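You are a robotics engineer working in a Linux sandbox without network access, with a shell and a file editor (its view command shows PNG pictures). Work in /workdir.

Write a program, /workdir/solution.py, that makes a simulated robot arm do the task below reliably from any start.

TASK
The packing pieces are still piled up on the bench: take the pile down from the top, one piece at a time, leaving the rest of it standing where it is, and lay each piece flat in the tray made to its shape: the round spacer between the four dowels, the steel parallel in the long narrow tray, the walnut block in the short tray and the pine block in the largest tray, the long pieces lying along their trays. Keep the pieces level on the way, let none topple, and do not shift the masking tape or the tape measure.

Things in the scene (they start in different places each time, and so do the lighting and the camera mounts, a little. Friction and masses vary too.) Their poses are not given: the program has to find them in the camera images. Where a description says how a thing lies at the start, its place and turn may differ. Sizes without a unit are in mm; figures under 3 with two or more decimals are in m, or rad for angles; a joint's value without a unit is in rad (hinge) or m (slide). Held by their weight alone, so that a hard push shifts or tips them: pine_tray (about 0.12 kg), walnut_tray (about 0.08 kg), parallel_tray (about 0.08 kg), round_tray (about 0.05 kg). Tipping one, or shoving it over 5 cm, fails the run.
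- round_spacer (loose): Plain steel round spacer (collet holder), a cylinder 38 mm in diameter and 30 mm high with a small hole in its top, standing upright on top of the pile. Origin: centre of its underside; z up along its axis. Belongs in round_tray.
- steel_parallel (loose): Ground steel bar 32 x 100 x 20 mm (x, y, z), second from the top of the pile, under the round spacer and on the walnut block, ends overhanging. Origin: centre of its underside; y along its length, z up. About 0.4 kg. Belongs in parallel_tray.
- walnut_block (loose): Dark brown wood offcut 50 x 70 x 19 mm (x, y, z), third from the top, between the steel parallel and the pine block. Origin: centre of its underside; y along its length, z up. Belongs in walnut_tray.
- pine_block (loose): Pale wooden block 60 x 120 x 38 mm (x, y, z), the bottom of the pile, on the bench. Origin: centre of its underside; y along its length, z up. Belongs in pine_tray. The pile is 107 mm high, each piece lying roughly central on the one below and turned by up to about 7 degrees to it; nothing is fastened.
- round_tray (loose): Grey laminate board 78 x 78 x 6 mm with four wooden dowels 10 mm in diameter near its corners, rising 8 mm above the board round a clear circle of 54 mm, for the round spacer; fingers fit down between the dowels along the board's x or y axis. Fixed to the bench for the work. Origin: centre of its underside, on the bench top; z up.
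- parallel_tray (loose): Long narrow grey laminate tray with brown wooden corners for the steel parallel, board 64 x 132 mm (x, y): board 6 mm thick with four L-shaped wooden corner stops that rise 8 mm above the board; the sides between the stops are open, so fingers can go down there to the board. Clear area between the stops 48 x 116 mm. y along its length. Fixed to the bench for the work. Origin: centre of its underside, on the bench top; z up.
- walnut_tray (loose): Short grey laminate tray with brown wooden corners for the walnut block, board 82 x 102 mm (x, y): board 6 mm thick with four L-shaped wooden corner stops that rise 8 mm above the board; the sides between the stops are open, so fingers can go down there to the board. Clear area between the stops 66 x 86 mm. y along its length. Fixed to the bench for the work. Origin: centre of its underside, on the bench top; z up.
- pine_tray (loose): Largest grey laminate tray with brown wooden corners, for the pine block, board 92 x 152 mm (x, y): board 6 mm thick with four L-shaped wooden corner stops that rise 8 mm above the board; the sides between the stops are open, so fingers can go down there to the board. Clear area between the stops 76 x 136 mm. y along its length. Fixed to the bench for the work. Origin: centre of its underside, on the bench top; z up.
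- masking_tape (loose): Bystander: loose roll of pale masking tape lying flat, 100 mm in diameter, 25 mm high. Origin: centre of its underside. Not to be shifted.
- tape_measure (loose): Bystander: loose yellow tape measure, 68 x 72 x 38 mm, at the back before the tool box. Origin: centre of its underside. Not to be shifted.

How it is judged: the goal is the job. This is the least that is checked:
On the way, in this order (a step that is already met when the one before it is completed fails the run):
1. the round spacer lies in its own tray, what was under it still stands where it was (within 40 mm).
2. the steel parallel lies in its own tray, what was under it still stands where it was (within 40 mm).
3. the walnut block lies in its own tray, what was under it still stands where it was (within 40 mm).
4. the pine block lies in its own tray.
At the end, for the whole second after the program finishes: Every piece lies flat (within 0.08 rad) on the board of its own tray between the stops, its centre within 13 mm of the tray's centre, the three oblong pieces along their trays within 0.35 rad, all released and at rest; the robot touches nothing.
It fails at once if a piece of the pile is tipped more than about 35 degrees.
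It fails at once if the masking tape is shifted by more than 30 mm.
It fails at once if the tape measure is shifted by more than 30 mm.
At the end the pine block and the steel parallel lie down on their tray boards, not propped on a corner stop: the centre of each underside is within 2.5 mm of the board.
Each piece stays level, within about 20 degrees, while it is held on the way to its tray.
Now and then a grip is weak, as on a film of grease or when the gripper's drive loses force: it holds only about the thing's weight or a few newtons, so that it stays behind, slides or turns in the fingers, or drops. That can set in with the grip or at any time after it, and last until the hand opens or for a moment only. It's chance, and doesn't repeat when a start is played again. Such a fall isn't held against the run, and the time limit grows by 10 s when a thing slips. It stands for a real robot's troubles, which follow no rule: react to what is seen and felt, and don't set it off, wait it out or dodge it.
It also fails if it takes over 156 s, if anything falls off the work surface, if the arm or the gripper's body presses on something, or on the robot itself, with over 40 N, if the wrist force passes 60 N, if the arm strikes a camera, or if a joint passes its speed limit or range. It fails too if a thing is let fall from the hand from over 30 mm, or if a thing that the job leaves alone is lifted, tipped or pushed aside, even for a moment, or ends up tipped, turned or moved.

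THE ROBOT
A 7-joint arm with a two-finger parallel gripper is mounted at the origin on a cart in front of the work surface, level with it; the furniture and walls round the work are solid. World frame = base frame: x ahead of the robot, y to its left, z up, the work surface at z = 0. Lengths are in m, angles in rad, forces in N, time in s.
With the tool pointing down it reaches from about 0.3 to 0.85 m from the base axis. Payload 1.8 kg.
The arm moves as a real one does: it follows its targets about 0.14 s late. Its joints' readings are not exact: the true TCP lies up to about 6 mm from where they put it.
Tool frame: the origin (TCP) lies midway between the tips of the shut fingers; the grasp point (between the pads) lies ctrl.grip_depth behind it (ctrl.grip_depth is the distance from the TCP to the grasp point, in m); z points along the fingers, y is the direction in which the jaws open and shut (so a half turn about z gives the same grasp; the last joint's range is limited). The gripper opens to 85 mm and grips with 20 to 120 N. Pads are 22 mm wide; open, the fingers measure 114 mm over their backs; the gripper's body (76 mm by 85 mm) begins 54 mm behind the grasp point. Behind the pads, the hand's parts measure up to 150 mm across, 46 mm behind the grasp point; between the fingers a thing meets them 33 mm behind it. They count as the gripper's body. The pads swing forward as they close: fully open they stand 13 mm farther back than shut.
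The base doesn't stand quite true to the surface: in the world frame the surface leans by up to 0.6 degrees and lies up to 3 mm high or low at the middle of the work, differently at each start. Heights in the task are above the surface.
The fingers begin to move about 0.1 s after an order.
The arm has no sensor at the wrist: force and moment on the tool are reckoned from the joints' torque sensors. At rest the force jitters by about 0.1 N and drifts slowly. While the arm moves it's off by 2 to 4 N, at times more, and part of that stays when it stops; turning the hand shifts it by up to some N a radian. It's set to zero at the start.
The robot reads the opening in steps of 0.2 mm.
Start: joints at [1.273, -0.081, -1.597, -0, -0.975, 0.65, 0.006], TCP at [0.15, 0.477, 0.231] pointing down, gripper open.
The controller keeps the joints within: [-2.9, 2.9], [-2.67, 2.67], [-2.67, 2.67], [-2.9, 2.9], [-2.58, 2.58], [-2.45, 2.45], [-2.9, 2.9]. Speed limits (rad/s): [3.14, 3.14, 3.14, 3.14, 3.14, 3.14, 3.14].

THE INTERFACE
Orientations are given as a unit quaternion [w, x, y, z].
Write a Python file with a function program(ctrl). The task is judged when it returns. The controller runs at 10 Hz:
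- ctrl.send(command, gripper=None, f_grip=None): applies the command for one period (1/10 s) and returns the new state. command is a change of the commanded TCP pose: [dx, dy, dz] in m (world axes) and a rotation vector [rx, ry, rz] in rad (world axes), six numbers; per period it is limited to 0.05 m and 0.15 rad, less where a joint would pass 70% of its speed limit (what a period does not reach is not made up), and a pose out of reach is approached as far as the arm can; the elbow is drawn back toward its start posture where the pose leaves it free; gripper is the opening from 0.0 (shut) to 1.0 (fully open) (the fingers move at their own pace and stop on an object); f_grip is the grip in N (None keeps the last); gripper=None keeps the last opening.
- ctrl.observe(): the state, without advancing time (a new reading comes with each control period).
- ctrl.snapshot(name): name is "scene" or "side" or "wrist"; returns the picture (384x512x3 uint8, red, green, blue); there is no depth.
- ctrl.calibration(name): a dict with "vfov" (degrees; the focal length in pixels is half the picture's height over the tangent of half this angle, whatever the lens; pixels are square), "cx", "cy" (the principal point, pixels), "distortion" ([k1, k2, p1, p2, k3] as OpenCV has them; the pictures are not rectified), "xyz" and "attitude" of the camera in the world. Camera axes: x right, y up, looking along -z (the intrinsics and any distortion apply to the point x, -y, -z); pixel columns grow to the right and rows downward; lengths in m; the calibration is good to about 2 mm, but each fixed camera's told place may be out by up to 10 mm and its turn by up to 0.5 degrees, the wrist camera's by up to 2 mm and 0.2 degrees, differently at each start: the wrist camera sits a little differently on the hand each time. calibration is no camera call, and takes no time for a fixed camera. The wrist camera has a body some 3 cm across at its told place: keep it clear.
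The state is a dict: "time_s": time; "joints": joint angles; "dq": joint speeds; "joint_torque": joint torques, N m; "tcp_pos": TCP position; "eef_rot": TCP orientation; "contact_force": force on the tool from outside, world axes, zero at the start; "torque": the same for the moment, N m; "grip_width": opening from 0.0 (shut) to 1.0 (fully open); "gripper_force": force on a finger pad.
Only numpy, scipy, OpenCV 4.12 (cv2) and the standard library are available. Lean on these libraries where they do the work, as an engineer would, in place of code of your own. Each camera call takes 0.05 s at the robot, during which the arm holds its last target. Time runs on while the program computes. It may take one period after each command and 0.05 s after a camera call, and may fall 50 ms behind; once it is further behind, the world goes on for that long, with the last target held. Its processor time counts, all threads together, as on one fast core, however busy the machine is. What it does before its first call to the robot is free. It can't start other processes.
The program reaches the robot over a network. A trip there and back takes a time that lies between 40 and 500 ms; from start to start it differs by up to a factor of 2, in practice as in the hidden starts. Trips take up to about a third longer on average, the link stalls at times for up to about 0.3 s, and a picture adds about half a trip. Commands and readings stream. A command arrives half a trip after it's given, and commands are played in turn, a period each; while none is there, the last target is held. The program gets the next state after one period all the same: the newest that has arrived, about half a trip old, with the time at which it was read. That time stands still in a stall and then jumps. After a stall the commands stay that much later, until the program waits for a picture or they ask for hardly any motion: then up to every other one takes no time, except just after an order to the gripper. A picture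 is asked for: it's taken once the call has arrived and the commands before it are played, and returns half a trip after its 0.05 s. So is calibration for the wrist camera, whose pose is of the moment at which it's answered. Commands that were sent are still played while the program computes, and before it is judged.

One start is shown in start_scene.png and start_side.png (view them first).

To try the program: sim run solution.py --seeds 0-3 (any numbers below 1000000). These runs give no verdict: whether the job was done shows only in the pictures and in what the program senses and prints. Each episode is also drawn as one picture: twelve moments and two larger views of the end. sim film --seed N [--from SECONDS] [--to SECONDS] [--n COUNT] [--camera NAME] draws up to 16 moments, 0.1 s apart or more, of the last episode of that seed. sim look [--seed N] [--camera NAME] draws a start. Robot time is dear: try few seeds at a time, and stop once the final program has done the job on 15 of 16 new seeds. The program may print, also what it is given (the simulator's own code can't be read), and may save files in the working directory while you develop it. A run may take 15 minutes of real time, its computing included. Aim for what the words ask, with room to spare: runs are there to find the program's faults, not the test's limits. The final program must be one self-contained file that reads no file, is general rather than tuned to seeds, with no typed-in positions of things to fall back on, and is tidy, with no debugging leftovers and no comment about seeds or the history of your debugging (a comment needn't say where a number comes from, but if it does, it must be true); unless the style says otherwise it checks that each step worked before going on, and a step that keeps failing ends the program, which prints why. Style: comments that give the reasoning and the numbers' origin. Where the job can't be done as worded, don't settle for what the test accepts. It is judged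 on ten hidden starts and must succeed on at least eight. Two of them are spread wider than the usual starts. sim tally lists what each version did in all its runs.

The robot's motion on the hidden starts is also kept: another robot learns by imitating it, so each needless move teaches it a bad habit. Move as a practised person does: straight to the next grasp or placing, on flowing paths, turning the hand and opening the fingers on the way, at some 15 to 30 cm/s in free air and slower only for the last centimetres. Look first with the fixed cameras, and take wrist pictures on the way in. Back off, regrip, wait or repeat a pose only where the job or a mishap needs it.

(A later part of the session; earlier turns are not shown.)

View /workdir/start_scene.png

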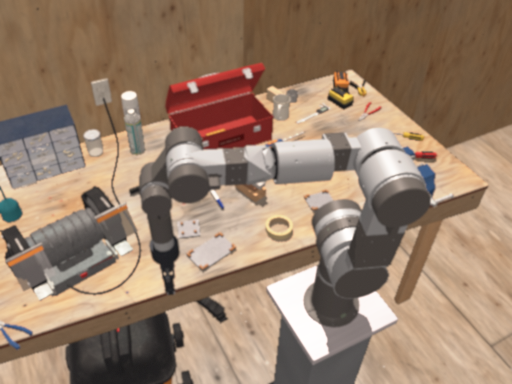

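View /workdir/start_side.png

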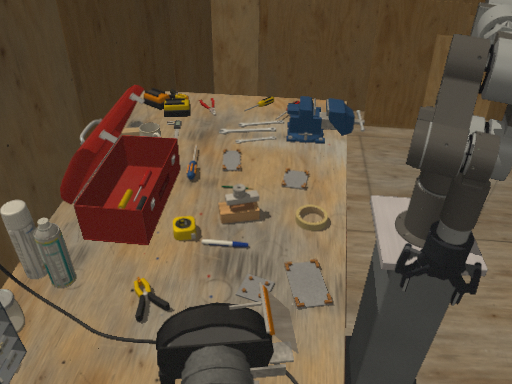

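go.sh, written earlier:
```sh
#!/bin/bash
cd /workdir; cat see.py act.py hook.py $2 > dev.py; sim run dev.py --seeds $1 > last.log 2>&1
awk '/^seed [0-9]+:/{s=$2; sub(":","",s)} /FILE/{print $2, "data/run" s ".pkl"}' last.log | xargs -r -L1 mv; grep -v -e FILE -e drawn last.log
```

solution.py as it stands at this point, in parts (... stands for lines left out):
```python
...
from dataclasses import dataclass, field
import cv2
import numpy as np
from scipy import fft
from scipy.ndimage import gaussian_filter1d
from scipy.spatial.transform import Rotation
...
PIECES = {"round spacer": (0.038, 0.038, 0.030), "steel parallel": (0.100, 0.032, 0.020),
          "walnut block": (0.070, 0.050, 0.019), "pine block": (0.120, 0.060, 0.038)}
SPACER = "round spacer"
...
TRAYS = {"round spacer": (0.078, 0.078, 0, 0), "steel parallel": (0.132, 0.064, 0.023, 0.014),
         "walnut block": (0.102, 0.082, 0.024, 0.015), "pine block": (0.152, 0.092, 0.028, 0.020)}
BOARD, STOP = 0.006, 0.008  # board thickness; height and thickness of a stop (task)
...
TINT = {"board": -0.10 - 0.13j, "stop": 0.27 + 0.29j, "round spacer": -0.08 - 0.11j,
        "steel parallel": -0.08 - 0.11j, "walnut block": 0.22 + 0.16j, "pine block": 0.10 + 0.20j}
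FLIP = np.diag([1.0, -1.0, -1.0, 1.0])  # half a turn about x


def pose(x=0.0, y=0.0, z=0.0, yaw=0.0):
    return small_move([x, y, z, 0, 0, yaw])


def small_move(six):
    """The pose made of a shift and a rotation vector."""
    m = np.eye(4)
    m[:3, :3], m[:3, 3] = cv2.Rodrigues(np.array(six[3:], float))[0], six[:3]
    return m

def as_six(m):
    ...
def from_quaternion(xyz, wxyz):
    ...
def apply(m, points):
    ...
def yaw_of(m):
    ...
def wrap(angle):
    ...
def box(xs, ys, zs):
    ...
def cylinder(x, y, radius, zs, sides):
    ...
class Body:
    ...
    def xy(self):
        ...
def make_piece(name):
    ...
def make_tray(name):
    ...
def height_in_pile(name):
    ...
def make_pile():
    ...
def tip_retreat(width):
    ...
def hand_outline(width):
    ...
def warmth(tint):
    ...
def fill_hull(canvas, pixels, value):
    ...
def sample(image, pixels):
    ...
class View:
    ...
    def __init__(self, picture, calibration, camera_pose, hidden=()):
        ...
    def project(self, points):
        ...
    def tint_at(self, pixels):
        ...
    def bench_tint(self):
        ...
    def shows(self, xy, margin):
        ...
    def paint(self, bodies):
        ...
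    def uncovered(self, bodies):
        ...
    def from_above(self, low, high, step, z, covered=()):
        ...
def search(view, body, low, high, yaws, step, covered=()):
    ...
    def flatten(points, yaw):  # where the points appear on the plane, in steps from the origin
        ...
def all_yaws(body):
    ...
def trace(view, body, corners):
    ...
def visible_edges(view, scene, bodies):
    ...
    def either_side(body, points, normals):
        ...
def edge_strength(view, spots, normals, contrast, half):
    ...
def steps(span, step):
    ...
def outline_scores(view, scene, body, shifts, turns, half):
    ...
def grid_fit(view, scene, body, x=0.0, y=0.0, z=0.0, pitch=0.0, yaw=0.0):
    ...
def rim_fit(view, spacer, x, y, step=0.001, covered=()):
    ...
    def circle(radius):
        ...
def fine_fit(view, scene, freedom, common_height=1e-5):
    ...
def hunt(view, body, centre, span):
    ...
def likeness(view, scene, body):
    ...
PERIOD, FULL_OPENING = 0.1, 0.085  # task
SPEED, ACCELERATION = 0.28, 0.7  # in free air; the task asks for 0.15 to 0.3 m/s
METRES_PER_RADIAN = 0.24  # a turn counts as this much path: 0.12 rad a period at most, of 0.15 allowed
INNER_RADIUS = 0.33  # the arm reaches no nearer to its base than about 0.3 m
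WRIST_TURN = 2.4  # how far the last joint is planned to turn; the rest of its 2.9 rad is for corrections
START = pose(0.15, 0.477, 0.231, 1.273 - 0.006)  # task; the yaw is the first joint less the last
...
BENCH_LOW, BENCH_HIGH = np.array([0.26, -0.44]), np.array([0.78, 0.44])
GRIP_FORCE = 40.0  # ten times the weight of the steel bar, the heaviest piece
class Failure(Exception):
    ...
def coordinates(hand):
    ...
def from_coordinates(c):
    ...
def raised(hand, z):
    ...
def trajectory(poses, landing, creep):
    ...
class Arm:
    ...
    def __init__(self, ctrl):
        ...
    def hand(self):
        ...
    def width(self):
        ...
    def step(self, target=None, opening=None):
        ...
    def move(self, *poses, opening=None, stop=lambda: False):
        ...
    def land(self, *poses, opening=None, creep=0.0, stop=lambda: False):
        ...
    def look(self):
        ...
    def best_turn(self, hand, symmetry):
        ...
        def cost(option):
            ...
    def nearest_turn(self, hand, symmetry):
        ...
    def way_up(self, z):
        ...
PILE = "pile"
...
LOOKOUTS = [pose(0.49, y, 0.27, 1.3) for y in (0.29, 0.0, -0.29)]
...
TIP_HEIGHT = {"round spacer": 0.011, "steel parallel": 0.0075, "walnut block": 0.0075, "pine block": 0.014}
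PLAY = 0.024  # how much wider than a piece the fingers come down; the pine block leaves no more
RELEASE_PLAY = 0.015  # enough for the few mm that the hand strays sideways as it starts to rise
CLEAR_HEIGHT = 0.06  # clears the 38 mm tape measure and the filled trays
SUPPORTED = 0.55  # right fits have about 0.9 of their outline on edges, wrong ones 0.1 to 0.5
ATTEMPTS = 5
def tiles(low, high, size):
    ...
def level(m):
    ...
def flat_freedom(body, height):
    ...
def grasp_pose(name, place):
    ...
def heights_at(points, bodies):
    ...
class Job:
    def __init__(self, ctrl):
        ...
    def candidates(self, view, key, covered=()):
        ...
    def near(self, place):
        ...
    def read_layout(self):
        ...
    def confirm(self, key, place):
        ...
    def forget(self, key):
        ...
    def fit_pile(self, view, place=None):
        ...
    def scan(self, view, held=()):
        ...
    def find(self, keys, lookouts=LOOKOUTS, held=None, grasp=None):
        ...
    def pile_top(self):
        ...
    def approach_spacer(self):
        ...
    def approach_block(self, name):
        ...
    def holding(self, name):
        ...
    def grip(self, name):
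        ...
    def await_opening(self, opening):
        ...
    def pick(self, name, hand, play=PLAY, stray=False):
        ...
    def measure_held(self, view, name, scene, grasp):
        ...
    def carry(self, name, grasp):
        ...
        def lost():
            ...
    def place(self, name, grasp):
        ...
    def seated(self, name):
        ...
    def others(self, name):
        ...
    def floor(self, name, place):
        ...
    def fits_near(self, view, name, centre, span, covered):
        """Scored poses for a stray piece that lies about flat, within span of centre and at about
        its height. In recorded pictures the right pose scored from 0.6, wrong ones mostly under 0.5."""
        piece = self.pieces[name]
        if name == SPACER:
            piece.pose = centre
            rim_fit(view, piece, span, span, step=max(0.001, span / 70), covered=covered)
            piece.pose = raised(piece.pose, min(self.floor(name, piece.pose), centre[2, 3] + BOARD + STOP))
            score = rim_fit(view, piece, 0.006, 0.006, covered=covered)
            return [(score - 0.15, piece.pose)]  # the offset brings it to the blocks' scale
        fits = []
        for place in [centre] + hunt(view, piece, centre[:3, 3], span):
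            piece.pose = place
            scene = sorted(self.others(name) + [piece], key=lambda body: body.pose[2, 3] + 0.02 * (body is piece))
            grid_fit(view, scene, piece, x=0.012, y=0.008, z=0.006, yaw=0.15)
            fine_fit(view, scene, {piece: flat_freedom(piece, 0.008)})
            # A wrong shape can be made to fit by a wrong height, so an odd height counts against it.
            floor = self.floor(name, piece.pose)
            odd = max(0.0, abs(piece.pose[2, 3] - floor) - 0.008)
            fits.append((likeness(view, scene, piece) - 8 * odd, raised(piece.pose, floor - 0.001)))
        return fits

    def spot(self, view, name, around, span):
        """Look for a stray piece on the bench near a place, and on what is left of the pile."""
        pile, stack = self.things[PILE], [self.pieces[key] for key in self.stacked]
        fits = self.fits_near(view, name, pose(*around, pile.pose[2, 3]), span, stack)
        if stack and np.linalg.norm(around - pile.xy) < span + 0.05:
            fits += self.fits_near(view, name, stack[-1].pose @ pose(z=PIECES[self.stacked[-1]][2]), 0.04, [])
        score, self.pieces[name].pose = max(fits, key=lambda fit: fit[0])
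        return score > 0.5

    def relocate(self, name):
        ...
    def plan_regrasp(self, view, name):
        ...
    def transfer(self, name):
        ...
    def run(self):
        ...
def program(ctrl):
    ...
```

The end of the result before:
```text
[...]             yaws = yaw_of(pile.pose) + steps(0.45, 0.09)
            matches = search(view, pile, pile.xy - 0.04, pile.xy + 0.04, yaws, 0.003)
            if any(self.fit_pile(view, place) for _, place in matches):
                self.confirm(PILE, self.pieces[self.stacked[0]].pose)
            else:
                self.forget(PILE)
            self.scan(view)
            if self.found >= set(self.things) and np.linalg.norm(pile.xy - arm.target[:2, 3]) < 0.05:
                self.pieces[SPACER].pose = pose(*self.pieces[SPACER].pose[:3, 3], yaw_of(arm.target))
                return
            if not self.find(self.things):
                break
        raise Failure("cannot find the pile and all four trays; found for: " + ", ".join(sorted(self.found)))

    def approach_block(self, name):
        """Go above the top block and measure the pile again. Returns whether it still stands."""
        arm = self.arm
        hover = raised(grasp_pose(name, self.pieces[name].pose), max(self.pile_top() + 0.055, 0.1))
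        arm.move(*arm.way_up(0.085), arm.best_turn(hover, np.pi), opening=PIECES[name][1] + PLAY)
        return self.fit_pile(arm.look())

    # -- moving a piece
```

```bash
cd /workdir && python3 - <<'E'
s=open('act.py').read()
s=s.replace('''within span of centre and at about
        its height. In recorded pictures the right pose scored from 0.6, wrong ones mostly under 0.5."""''','''within span of centre and at about
        its height."""''')
s=s.replace('''        return score > 0.5

''','''        return score > 0.56  # in sample pictures, right poses scored from 0.59 and a toppled bar up to 0.54

''')
open('act.py','w').write(s)
E
cat see.py act.py | grep -v '#DEV' > solution.py; awk 'length>120' solution.py; python3 -m pyflakes solution.py 2>&1 | head; grep -n "small_move" solution.py | wc -l; sed -i 's/small_move/from_six/g' see.py act.py; grep -l small_move *.py; cat see.py act.py | grep -v '#DEV' > solution.py; python3 -c "import solution"; time sim run solution.py --seeds 200-207
```

```text
4
dev.py
reg3.py
solution.py
seed 200: ran (41.77 s, 1.07 s of it while the program computed)
  peaks (forces smoothed over 0.04 s; joint_speed as a share of its limit): {'wrist_N': 6.42, 'joint_speed': 0.2}
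  printed:
    The round spacer lies in its tray, 1 mm off centre.
    The steel parallel lies in its tray, 2 mm off centre.
    The walnut block lies in its tray, 1 mm off centre.
    The pine block lies in its tray, 0 mm off centre.
    Done.
seed 201: ran (43.84 s, 1.91 s of it while the program computed)
  peaks (forces smoothed over 0.04 s; joint_speed as a share of its limit): {'wrist_N': 7.01, 'joint_speed': 0.27}
  printed:
    The round spacer lies in its tray, 2 mm off centre.
    The steel parallel lies in its tray, 1 mm off centre.
    The walnut block lies in its tray, 1 mm off centre.
    The pine block lies in its tray, 1 mm off centre.
    Done.
seed 202: ran (49.12 s, 1.73 s of it while the program computed)
  peaks (forces smoothed over 0.04 s; joint_speed as a share of its limit): {'wrist_N': 7.06, 'joint_speed': 0.4}
  printed:
    The round spacer lies in its tray, 2 mm off centre.
    The steel parallel lies in its tray, 1 mm off centre.
    The walnut block lies in its tray, 0 mm off centre.
    The pine block lies in its tray, 1 mm off centre.
    Done.
seed 203: ran (59.1 s, 3.02 s of it while the program computed)
  peaks (forces smoothed over 0.04 s; joint_speed as a share of its limit): {'wrist_N': 7.0, 'joint_speed': 0.39}
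  printed:
    The round spacer lies in its tray, 1 mm off centre.
    The steel parallel is not in its tray; looking for it.
    The steel parallel is not in its tray; looking for it.
    The steel parallel lies in its tray, 1 mm off centre.
    The walnut block lies in its tray, 0 mm off centre.
    The pine block lies in its tray, 1 mm off centre.
    Done.
seed 204: ran (49.0 s, 2.36 s of it while the program computed)
  peaks (forces smoothed over 0.04 s; joint_speed as a share of its limit): {'wrist_N': 6.5, 'joint_speed': 0.4}
  printed:
    The round spacer lies in its tray, 1 mm off centre.
    The steel parallel lies in its tray, 1 mm off centre.
    The walnut block lies in its tray, 2 mm off centre.
    The pine block lies in its tray, 1 mm off centre.
    Done.
seed 205: ran (49.82 s, 2.45 s of it while the program computed)
  peaks (forces smoothed over 0.04 s; joint_speed as a share of its limit): {'wrist_N': 6.54, 'joint_speed': 0.32}
  printed:
    The round spacer lies in its tray, 1 mm off centre.
    The steel parallel lies in its tray, 1 mm off centre.
    The walnut block lies in its tray, 1 mm off centre.
    The pine block lies in its tray, 1 mm off centre.
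    Done.
seed 206: ran (48.13 s, 1.06 s of it while the program computed)
  peaks (forces smoothed over 0.04 s; joint_speed as a share of its limit): {'wrist_N': 16.42, 'joint_speed': 0.37}
  printed:
    The round spacer lies in its tray, 3 mm off centre.
    The steel parallel lies in its tray, 1 mm off centre.
    The walnut block lies in its tray, 2 mm off centre.
    The pine block lies in its tray, 2 mm off centre.
    Done.
seed 207: ran (56.34 s, 3.38 s of it while the program computed)
  peaks (forces smoothed over 0.04 s; joint_speed as a share of its limit): {'wrist_N': 7.54, 'joint_speed': 0.25}
  printed:
    The round spacer is not in its tray; looking for it.
    The round spacer lies in its tray, 2 mm off centre.
    The steel parallel lies in its tray, 0 mm off centre.
    The walnut block lies in its tray, 1 mm off centre.
    The pine block lies in its tray, 1 mm off centre.
    Done.
seed 200 drawn, picture: /workdir/pics/film_72_200.png
seed 201 drawn, picture: /workdir/pics/film_72_201.png
seed 202 drawn, picture: /workdir/pics/film_72_202.png
seed 203 drawn, picture: /workdir/pics/film_72_203.png
seed 204 drawn, picture: /workdir/pics/film_72_204.png
seed 205 drawn, picture: /workdir/pics/film_72_205.png
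seed 206 drawn, picture: /workdir/pics/film_72_206.png
seed 207 drawn, picture: /workdir/pics/film_72_207.png
8 run

real	7m5.764s
user	0m0.052s
sys	0m0.180s
```

View /workdir/pics/film_72_203.png

View /workdir/pics/film_72_207.png

```bash
cd /workdir && sim tally | tail -1
```

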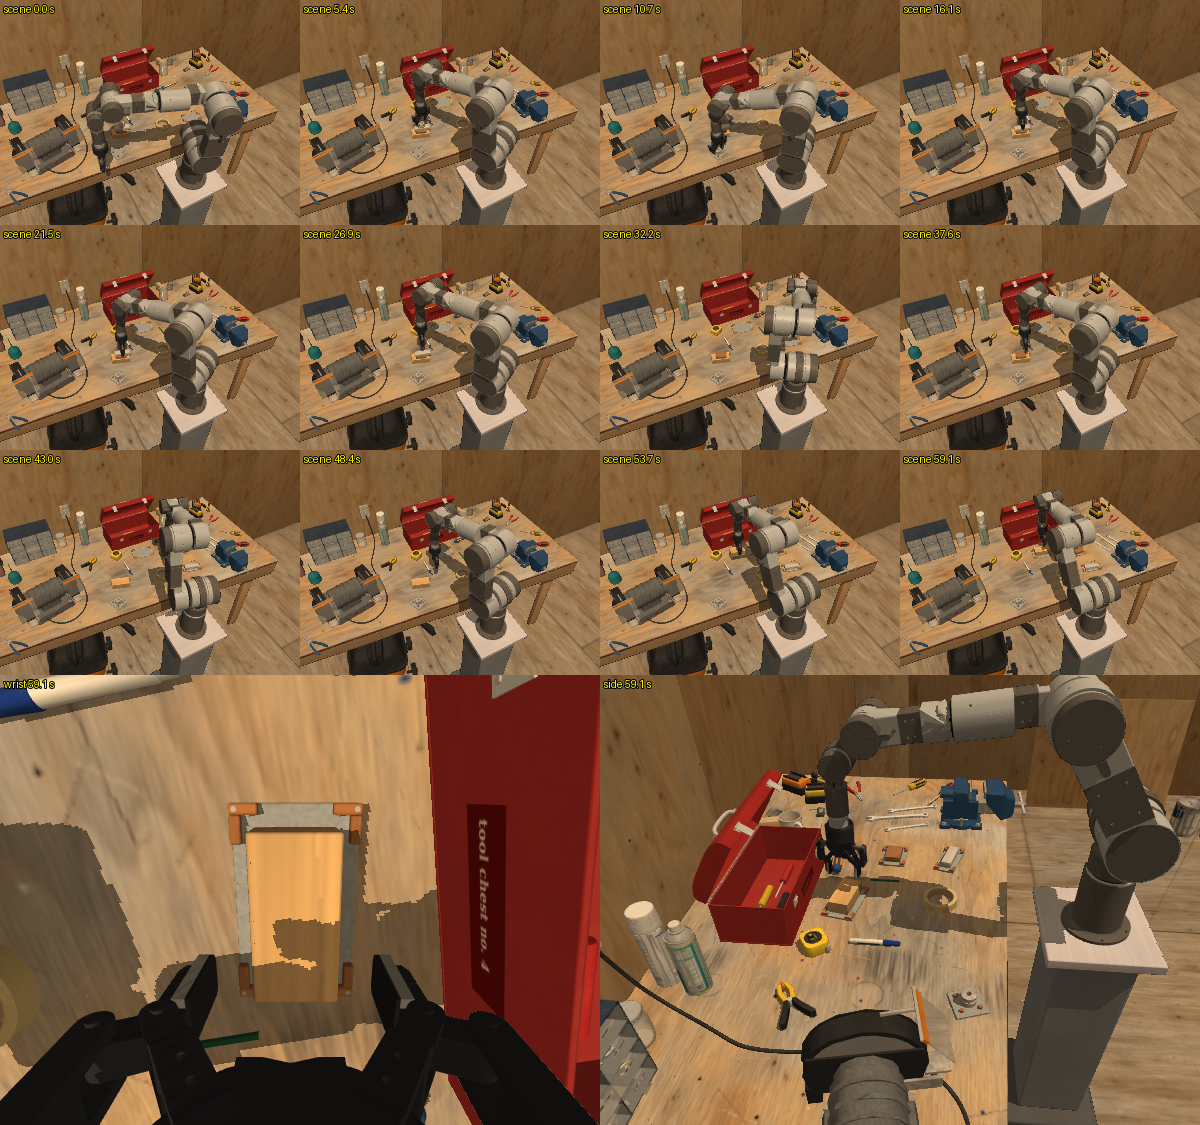

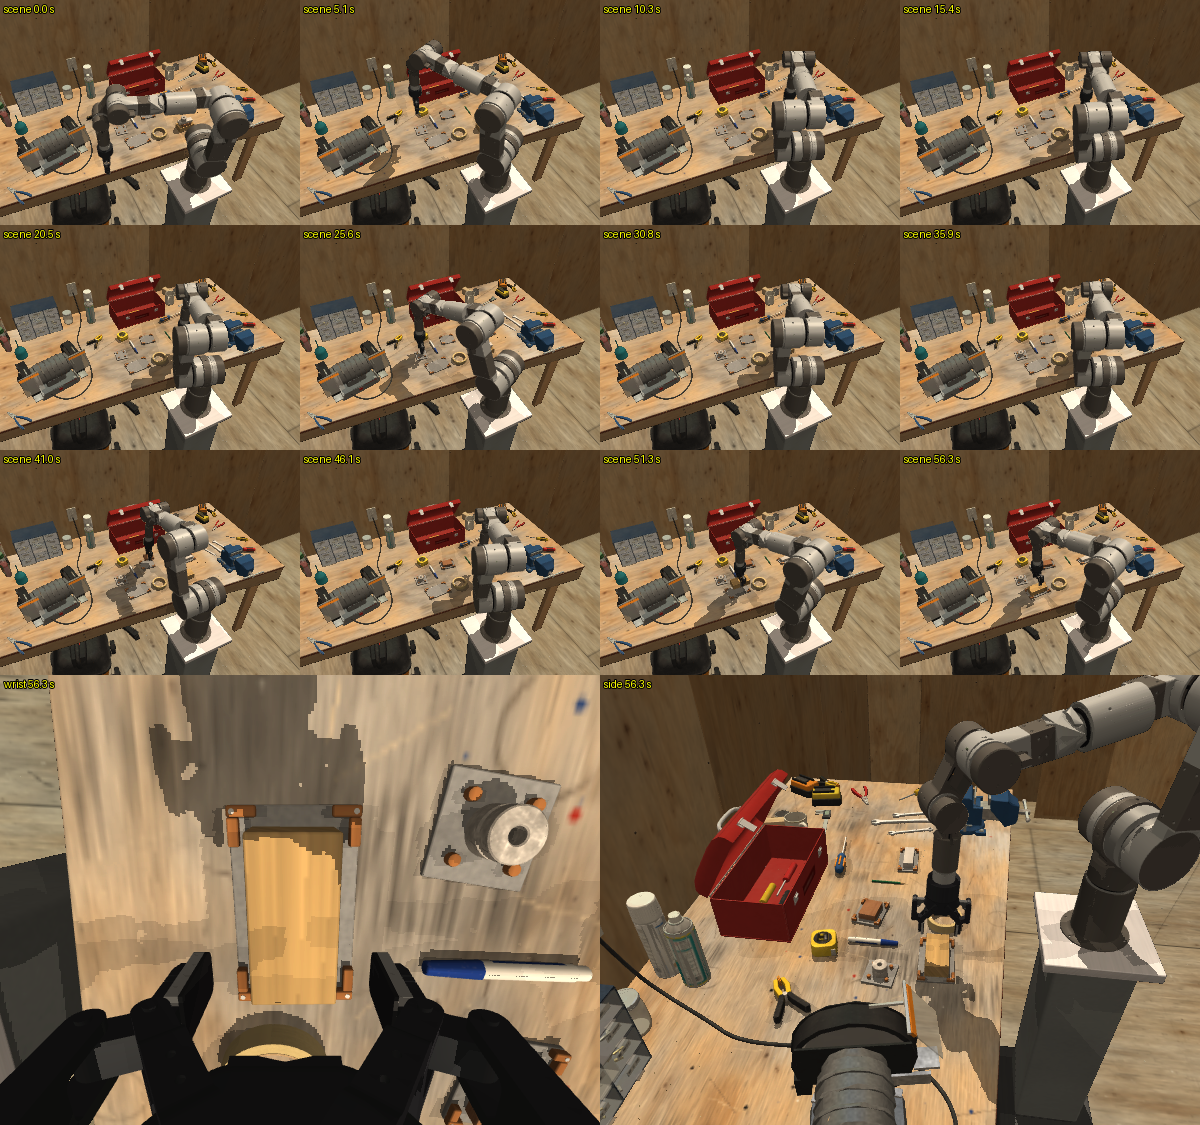

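```text
version 13, solution.py as it stands: 8 runs, on seeds 200-207; peak wrist force 16 N, highest fall 1 mm, largest shift of a thing to be left alone 0 mm
```

```bash
cd /workdir && sim film --seed 203 --from 15 --to 28.5 --n 16 --camera wrist; sim film --seed 207 --from 10 --to 22 --n 16 --camera wrist
```

```text
picture: /workdir/pics/part_3_203.png
picture: /workdir/pics/part_4_207.png
```

View /workdir/pics/part_3_203.png

View /workdir/pics/part_4_207.png

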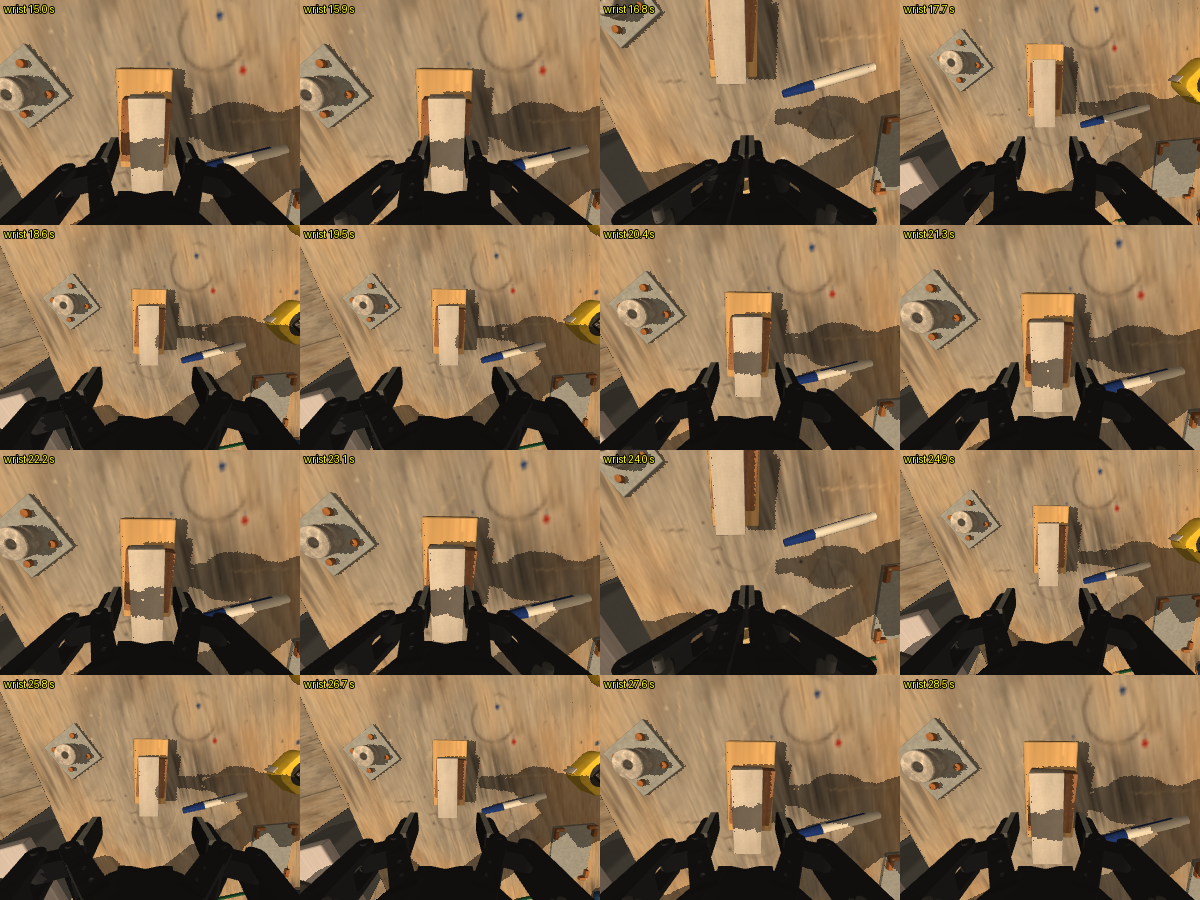

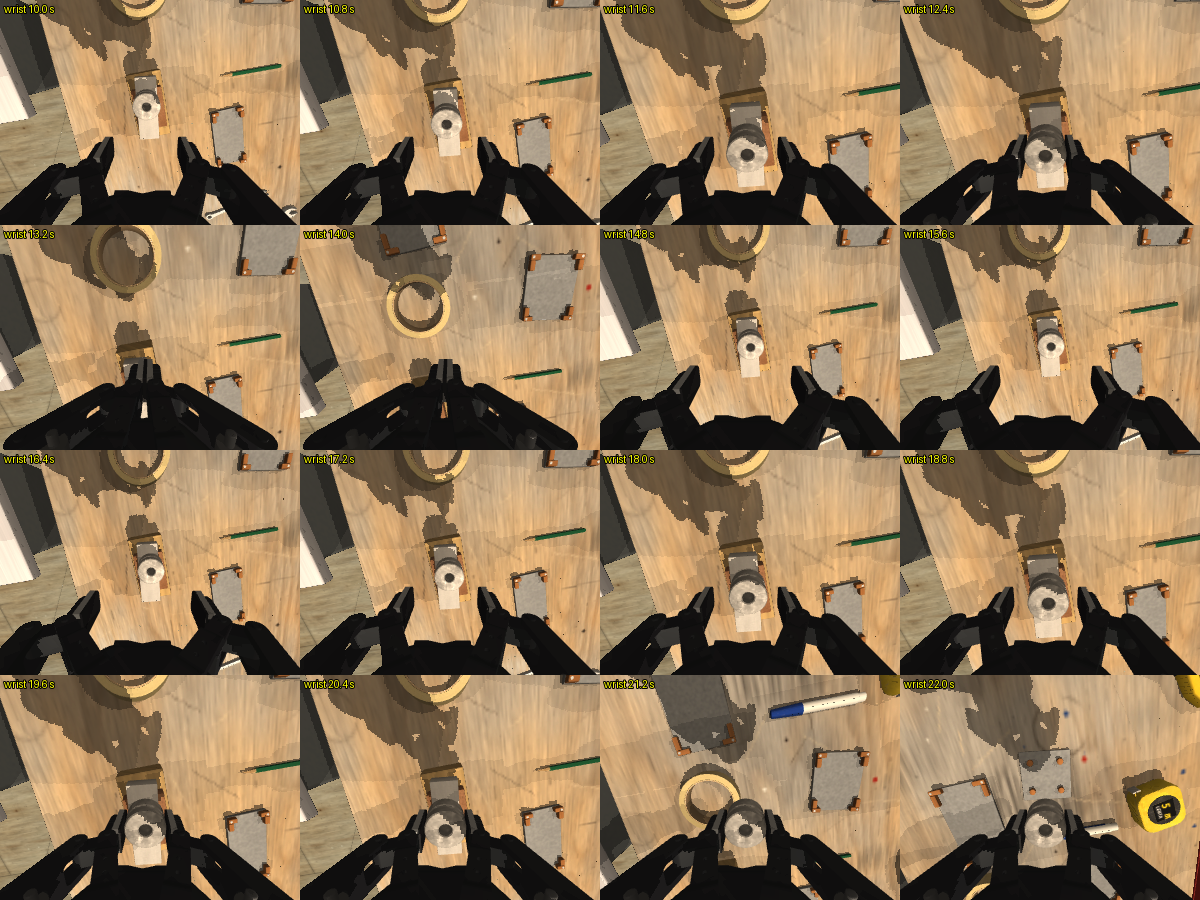

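```bash
cd /workdir && sim run solution.py --seeds 203 | head -14; sim run solution.py --seeds 208-215; sim tally | tail -1
```

```text
seed 203: ran (44.86 s, 0.24 s of it while the program computed)
  peaks (forces smoothed over 0.04 s; joint_speed as a share of its limit): {'wrist_N': 7.42, 'joint_speed': 0.39}
  printed:
    The round spacer lies in its tray, 1 mm off centre.
    The steel parallel lies in its tray, 1 mm off centre.
    The walnut block lies in its tray, 1 mm off centre.
    The pine block lies in its tray, 0 mm off centre.
    Done.
seed 203 drawn, picture: /workdir/pics/film_73_203.png
1 run
seed 208: ran (54.5 s, 2.15 s of it while the program computed)
  peaks (forces smoothed over 0.04 s; joint_speed as a share of its limit): {'wrist_N': 7.11, 'joint_speed': 0.33}
  printed:
    The round spacer lies in its tray, 1 mm off centre.
    The steel parallel lies in its tray, 5 mm off centre.
    The walnut block lies in its tray, 1 mm off centre.
    The pine block lies in its tray, 0 mm off centre.
    Done.
seed 209: ran (12.97 s, 3.49 s of it while the program computed)
  peaks (forces smoothed over 0.04 s; joint_speed as a share of its limit): {'wrist_N': 0.96, 'joint_speed': 0.19}
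  printed:
    Stopped: cannot find the pile and all four trays; found for: pine block, round spacer, steel parallel, walnut block
seed 210: ran (12.84 s, 3.38 s of it while the program computed)
  peaks (forces smoothed over 0.04 s; joint_speed as a share of its limit): {'wrist_N': 0.96, 'joint_speed': 0.18}
  printed:
    Stopped: cannot find the pile and all four trays; found for: pine block, round spacer, steel parallel, walnut block
seed 211: ran (48.7 s, 2.26 s of it while the program computed)
  peaks (forces smoothed over 0.04 s; joint_speed as a share of its limit): {'wrist_N': 10.09, 'joint_speed': 0.41}
  printed:
    The round spacer lies in its tray, 1 mm off centre.
    The steel parallel lies in its tray, 0 mm off centre.
    The walnut block lies in its tray, 0 mm off centre.
    The pine block lies in its tray, 1 mm off centre.
    Done.
seed 212: ran (53.33 s, 1.99 s of it while the program computed)
  peaks (forces smoothed over 0.04 s; joint_speed as a share of its limit): {'wrist_N': 18.46, 'joint_speed': 0.32}
  printed:
    The round spacer is not in its tray; looking for it.
    The round spacer lies in its tray, 3 mm off centre.
    The steel parallel lies in its tray, 3 mm off centre.
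    The walnut block lies in its tray, 0 mm off centre.
    The pine block lies in its tray, 1 mm off centre.
    Done.
seed 213: ran (46.87 s, 1.62 s of it while the program computed)
  peaks (forces smoothed over 0.04 s; joint_speed as a share of its limit): {'wrist_N': 6.52, 'joint_speed': 0.26}
  printed:
    The round spacer lies in its tray, 0 mm off centre.
    The steel parallel lies in its tray, 0 mm off centre.
    The walnut block lies in its tray, 2 mm off centre.
    The pine block lies in its tray, 3 mm off centre.
    Done.
seed 214: ran (52.72 s, 2.56 s of it while the program computed)
  peaks (forces smoothed over 0.04 s; joint_speed as a share of its limit): {'wrist_N': 6.69, 'joint_speed': 0.38}
  printed:
    The round spacer lies in its tray, 1 mm off centre.
    The steel parallel lies in its tray, 3 mm off centre.
    The walnut block lies in its tray, 1 mm off centre.
    The pine block lies in its tray, 1 mm off centre.
    Done.
seed 215: ran (47.53 s, 2.47 s of it while the program computed)
  peaks (forces smoothed over 0.04 s; joint_speed as a share of its limit): {'wrist_N': 7.13, 'joint_speed': 0.27}
  printed:
    The round spacer lies in its tray, 2 mm off centre.
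    The steel parallel lies in its tray, 1 mm off centre.
    The walnut block lies in its tray, 0 mm off centre.
    The pine block lies in its tray, 2 mm off centre.
    Done.
seed 208 drawn, picture: /workdir/pics/film_81_208.png
seed 209 drawn, picture: /workdir/pics/film_81_209.png
seed 210 drawn, picture: /workdir/pics/film_81_210.png
seed 211 drawn, picture: /workdir/pics/film_81_211.png
seed 212 drawn, picture: /workdir/pics/film_81_212.png
seed 213 drawn, picture: /workdir/pics/film_81_213.png
seed 214 drawn, picture: /workdir/pics/film_81_214.png
seed 215 drawn, picture: /workdir/pics/film_81_215.png
8 run
version 13, solution.py as it stands: 17 runs, on seeds 200-215; peak wrist force 18 N, highest fall 1 mm, largest shift of a thing to be left alone 0 mm
```

```bash
cd /workdir && cat go.sh; ./go.sh 209-210; cat show.py; ls
```

```text
#!/bin/bash
cd /workdir; cat see.py act.py hook.py $2 > dev.py; sim run dev.py --seeds $1 > last.log 2>&1
awk '/^seed [0-9]+:/{s=$2; sub(":","",s)} /FILE/{print $2, "data/run" s ".pkl"}' last.log | xargs -r -L1 mv; grep -v -e FILE -e drawn last.log
seed 209: ran (11.12 s, 1.53 s of it while the program computed)
  peaks (forces smoothed over 0.04 s; joint_speed as a share of its limit): {'wrist_N': 1.37, 'joint_speed': 0.19}
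  printed:
    2.8 scan steel parallel 0.8 0.93 [0.58  0.383]
    2.8 pile [([439.9, 297.9, -0.5], (79.5), (0.32)), ([447.3, 302.8, 37.5], (77.7), (0.54)), ([445.1, 304.7, 56.5], (74.2), (0.54)), ([440.7, 281.7, 76.5], (74.3), (0.35))]
    2.8 pile [([241.7, 238.3, -0.7], (21.8), (0.26)), ([248.8, 233.9, 37.3], (20.0), 0.0), ([246.8, 240.7, 56.3], (22.0), (0.41)), ([243.2, 236.9, 76.3], (22.9), (0.36))]
    2.8 pile [([392.3, 14.6, 0.1], (160.5), (0.26)), ([408.4, 27.0, 38.1], (169.2), (0.49)), ([396.0, 18.0, 57.1], (160.0), 0.0), ([370.3, 26.3, 77.1], (160.0), 0.0)]
    3.8 pile [([438.6, 297.2, -2.1], (79.1), (0.32)), ([443.8, 306.8, 35.9], (68.0), (0.43)), ([444.2, 304.6, 54.9], (73.9), (0.57)), ([439.6, 280.6, 74.9], (74.3), (0.24))]
    3.8 pile [([224.4, 225.3, -0.0], (13.4), (0.31)), ([236.0, 227.8, 38.0], (23.0), (0.08)), ([242.8, 239.0, 57.0], (21.8), (0.46)), ([244.0, 237.5, 77.0], (22.9), (0.31))]
    3.8 pile [([389.6, 19.6, -1.2], (147.3), (0.24)), ([404.8, 27.3, 36.8], (155.4), (0.36)), ([390.0, 18.0, 55.8], (160.0), 0.0), ([413.4, 18.0, 75.8], (160.0), 0.0)]
    6.2 pile [([245.4, 45.8, 0.4], (71.4), (0.25)), ([246.6, 40.1, 38.4], (81.8), (0.31)), ([258.7, 51.6, 57.4], (85.5), (0.54)), ([254.8, 27.1, 77.4], (87.1), (0.4))]
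    6.2 pile [([481.0, -222.0, -1.1], (95.6), (0.02)), ([483.9, -211.5, 36.9], (97.1), (0.32)), ([489.1, -195.5, 55.9], (105.3), (0.17)), ([494.0, -195.7, 75.9], (105.7), (0.27))]
    6.2 pile [([243.6, 0.7, 1.5], (63.7), (0.05)), ([246.7, 1.2, 39.5], (67.3), (0.26)), ([262.4, 11.8, 58.5], (74.0), (0.4)), ([256.1, 24.4, 78.5], (74.3), (0.29))]
    6.2 pile [([555.8, 17.3, -1.1], (67.9), (0.14)), ([552.0, 25.5, 36.9], (61.3), (0.0)), ([538.0, 17.9, 55.9], (63.4), (0.24)), ([526.5, -5.1, 75.9], (64.3), (0.19))]
    9.1 pile [([365.6, -301.2, 3.2], (79.9), (0.1)), ([369.7, -287.7, 41.2], (85.8), (0.34)), ([364.2, -287.5, 60.2], (77.8), (0.31)), ([375.1, -293.4, 80.2], (78.5), (0.26))]
    9.1 pile [([484.7, -236.1, 0.2], (104.8), (0.06)), ([486.9, -239.0, 38.2], (98.8), (0.62)), ([489.2, -239.5, 57.2], (98.5), (0.24)), ([491.9, -263.7, 77.2], (97.1), (0.3))]
    9.1 pile [([554.9, -445.0, 2.8], (153.9), (0.05)), ([541.0, -439.1, 40.8], (164.2), (0.0)), ([532.2, -433.6, 59.8], (164.4), (0.08)), ([511.8, -430.6, 79.8], (164.3), (0.28))]
    9.1 pile [([266.2, -160.0, -2.4], (96.7), (0.28)), ([257.7, -155.4, 35.6], (92.3), (0.27)), ([259.4, -152.1, 54.6], (86.2), (0.43)), ([270.3, -185.0, 74.6], (85.7), (0.13))]
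    9.1 Stopped: cannot find the pile and all four trays; found for: pine block, round spacer, steel parallel, walnut block
seed 210: ran (11.52 s, 1.82 s of it while the program computed)
  peaks (forces smoothed over 0.04 s; joint_speed as a share of its limit): {'wrist_N': 0.95, 'joint_speed': 0.19}
  printed:
    3.0 pile [([236.7, 225.3, 0.9], (38.0), (0.15)), ([251.3, 226.9, 38.9], (32.8), 0.0), ([256.0, 229.0, 57.9], (39.5), (0.38)), ([248.4, 237.7, 77.9], (41.4), (0.64))]
    3.0 pile [([292.0, 431.9, 0.7], (78.9), (0.04)), ([282.3, 438.5, 38.7], (87.8), (0.0)), ([292.0, 447.8, 57.7], (85.8), (0.37)), ([301.1, 418.3, 77.7], (84.3), (0.1))]
    3.0 pile [([415.5, 15.4, -0.3], (163.0), (0.21)), ([432.3, 28.7, 37.7], (165.6), (0.48)), ([414.0, 18.0, 56.7], (170.0), 0.0), ([430.7, 26.2, 76.7], (170.0), 0.0)]
    3.0 pile [([609.3, 298.6, -0.3], (82.7), (0.13)), ([608.8, 309.4, 37.7], (79.3), (0.27)), ([604.4, 300.4, 56.7], (88.3), (0.25)), ([593.4, 286.9, 76.7], (87.1), (0.12))]
    4.0 pile [([241.7, 218.7, -0.5], (59.5), (0.12)), ([255.8, 222.0, 37.5], (55.8), (0.25)), ([265.2, 226.1, 56.5], (46.6), (0.26)), ([268.4, 245.3, 76.5], (47.1), (0.64))]
    4.0 pile [([291.4, 433.7, 1.0], (78.8), (0.03)), ([282.6, 438.9, 39.0], (87.3), (0.0)), ([292.1, 448.6, 58.0], (85.7), (0.4)), ([300.9, 416.3, 78.0], (84.3), (0.14))]
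    4.0 pile [([415.0, 15.1, -0.3], (163.3), (0.21)), ([429.6, 27.8, 37.7], (163.2), (0.33)), ([408.0, 18.0, 56.7], (170.0), 0.0), ([394.9, 18.3, 76.7], (170.0), 0.0)]
    4.0 pile [([627.2, 300.5, 0.2], (107.7), (0.11)), ([618.0, 315.2, 38.2], (109.7), (0.74)), ([612.5, 302.1, 57.2], (100.6), (0.29)), ([617.2, 277.5, 77.2], (98.6), (0.33))]
    6.7 pile [([247.3, 50.1, -0.7], (87.5), (0.14)), ([253.5, 64.6, 37.3], (88.2), (0.22)), ([261.5, 49.8, 56.3], (86.1), (0.81)), ([274.5, 79.6, 76.3], (87.1), (0.82))]
    6.7 pile [([242.5, 32.5, -0.2], (95.8), (0.26)), ([253.3, 20.4, 37.8], (87.5), (0.36)), ([259.3, 13.0, 56.8], (85.6), (0.76)), ([273.5, 41.9, 76.8], (84.3), (0.6))]
    6.7 pile [([250.6, 127.4, 1.0], (76.1), (0.16)), ([252.9, 119.5, 39.0], (85.9), (0.24)), ([268.9, 129.6, 58.0], (85.4), (0.55)), ([276.9, 99.6, 78.0], (84.3), (0.39))]
    6.7 pile [([519.3, -13.2, 0.9], (41.7), (0.26)), ([506.0, -16.8, 38.9], (32.4), (0.24)), ([516.5, -3.8, 57.9], (39.7), (0.11)), ([490.4, -19.6, 77.9], (38.5), (0.35))]
    9.4 pile [([611.7, -265.5, 0.4], (87.7), (0.16)), ([602.3, -278.1, 38.4], (85.6), (0.12)), ([591.7, -272.1, 57.4], (95.6), (0.49)), ([595.6, -293.2, 77.4], (94.3), (0.28))]
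    9.4 pile [([265.2, -144.6, 0.7], (112.1), (0.26)), ([252.6, -139.7, 38.7], (108.4), (0.24)), ([256.1, -150.4, 57.7], (97.3), (0.27)), ([274.2, -174.1, 77.7], (98.6), (0.27))]
    9.4 pile [([226.0, -228.8, -0.4], (77.9), (0.09)), ([241.4, -227.8, 37.6], (73.4), (0.2)), ([252.3, -224.1, 56.6], (76.3), (0.17)), ([256.3, -249.3, 76.6], (74.3), (0.11))]
    9.4 pile [([544.1, -439.8, 2.1], (146.4), (0.04)), ([538.5, -436.6, 40.1], (155.9), (0.03)), ([532.6, -432.7, 59.1], (163.7), (0.02)), ([511.3, -431.5, 79.1], (164.3), (0.21))]
    9.4 Stopped: cannot find the pile and all four trays; found for: pine block, round spacer, steel parallel, walnut block
2 run
from see import *
from t1 import draw
import pickle,sys
ims=[]
for a in sys.argv[1:]:
  seed,_,sel=a.partition(':')
  N,L=pickle.load(open(f'data/run{seed}.pkl','rb'))
  for i,(tag,t,raw,bs) in enumerate(N):
    if sel and str(i) not in sel.split(',') and tag not in sel.split(','): continue
    v=View(*raw); o=cv2.convertScaleAbs(draw(raw[0],v,raw[1],[Body(*b) for b in bs],1),alpha=1.3)
    cv2.putText(o,f'{seed} #{i} {tag} {t:.1f}',(5,378),0,.5,(255,255,0)); ims.append(o)
ims=ims[:20]; w=4 if len(ims)>9 else 3 if len(ims)>4 else 2
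ims+=[ims[0]*0]*(-len(ims)%w)
cv2.imwrite('m.png',np.vstack([np.hstack(ims[i:i+w]) for i in range(0,len(ims),w)])[...,::-1])
act.py
data
dev.py
drop.py
drop2.py
fp_11_6.png
fp_3_3.png
fp_3_6.png
fp_6_3.png
go.sh
grab.log
grab.py
hook.py
last.log
lg.py
lib.py
m.png
m2.png
o1
o2
o3
o4
pics
probe.py
reg.py
reg2.py
reg3.py
see.py
show.py
solution.py
start_scene.png
start_side.png
t1.py
t2.py
```

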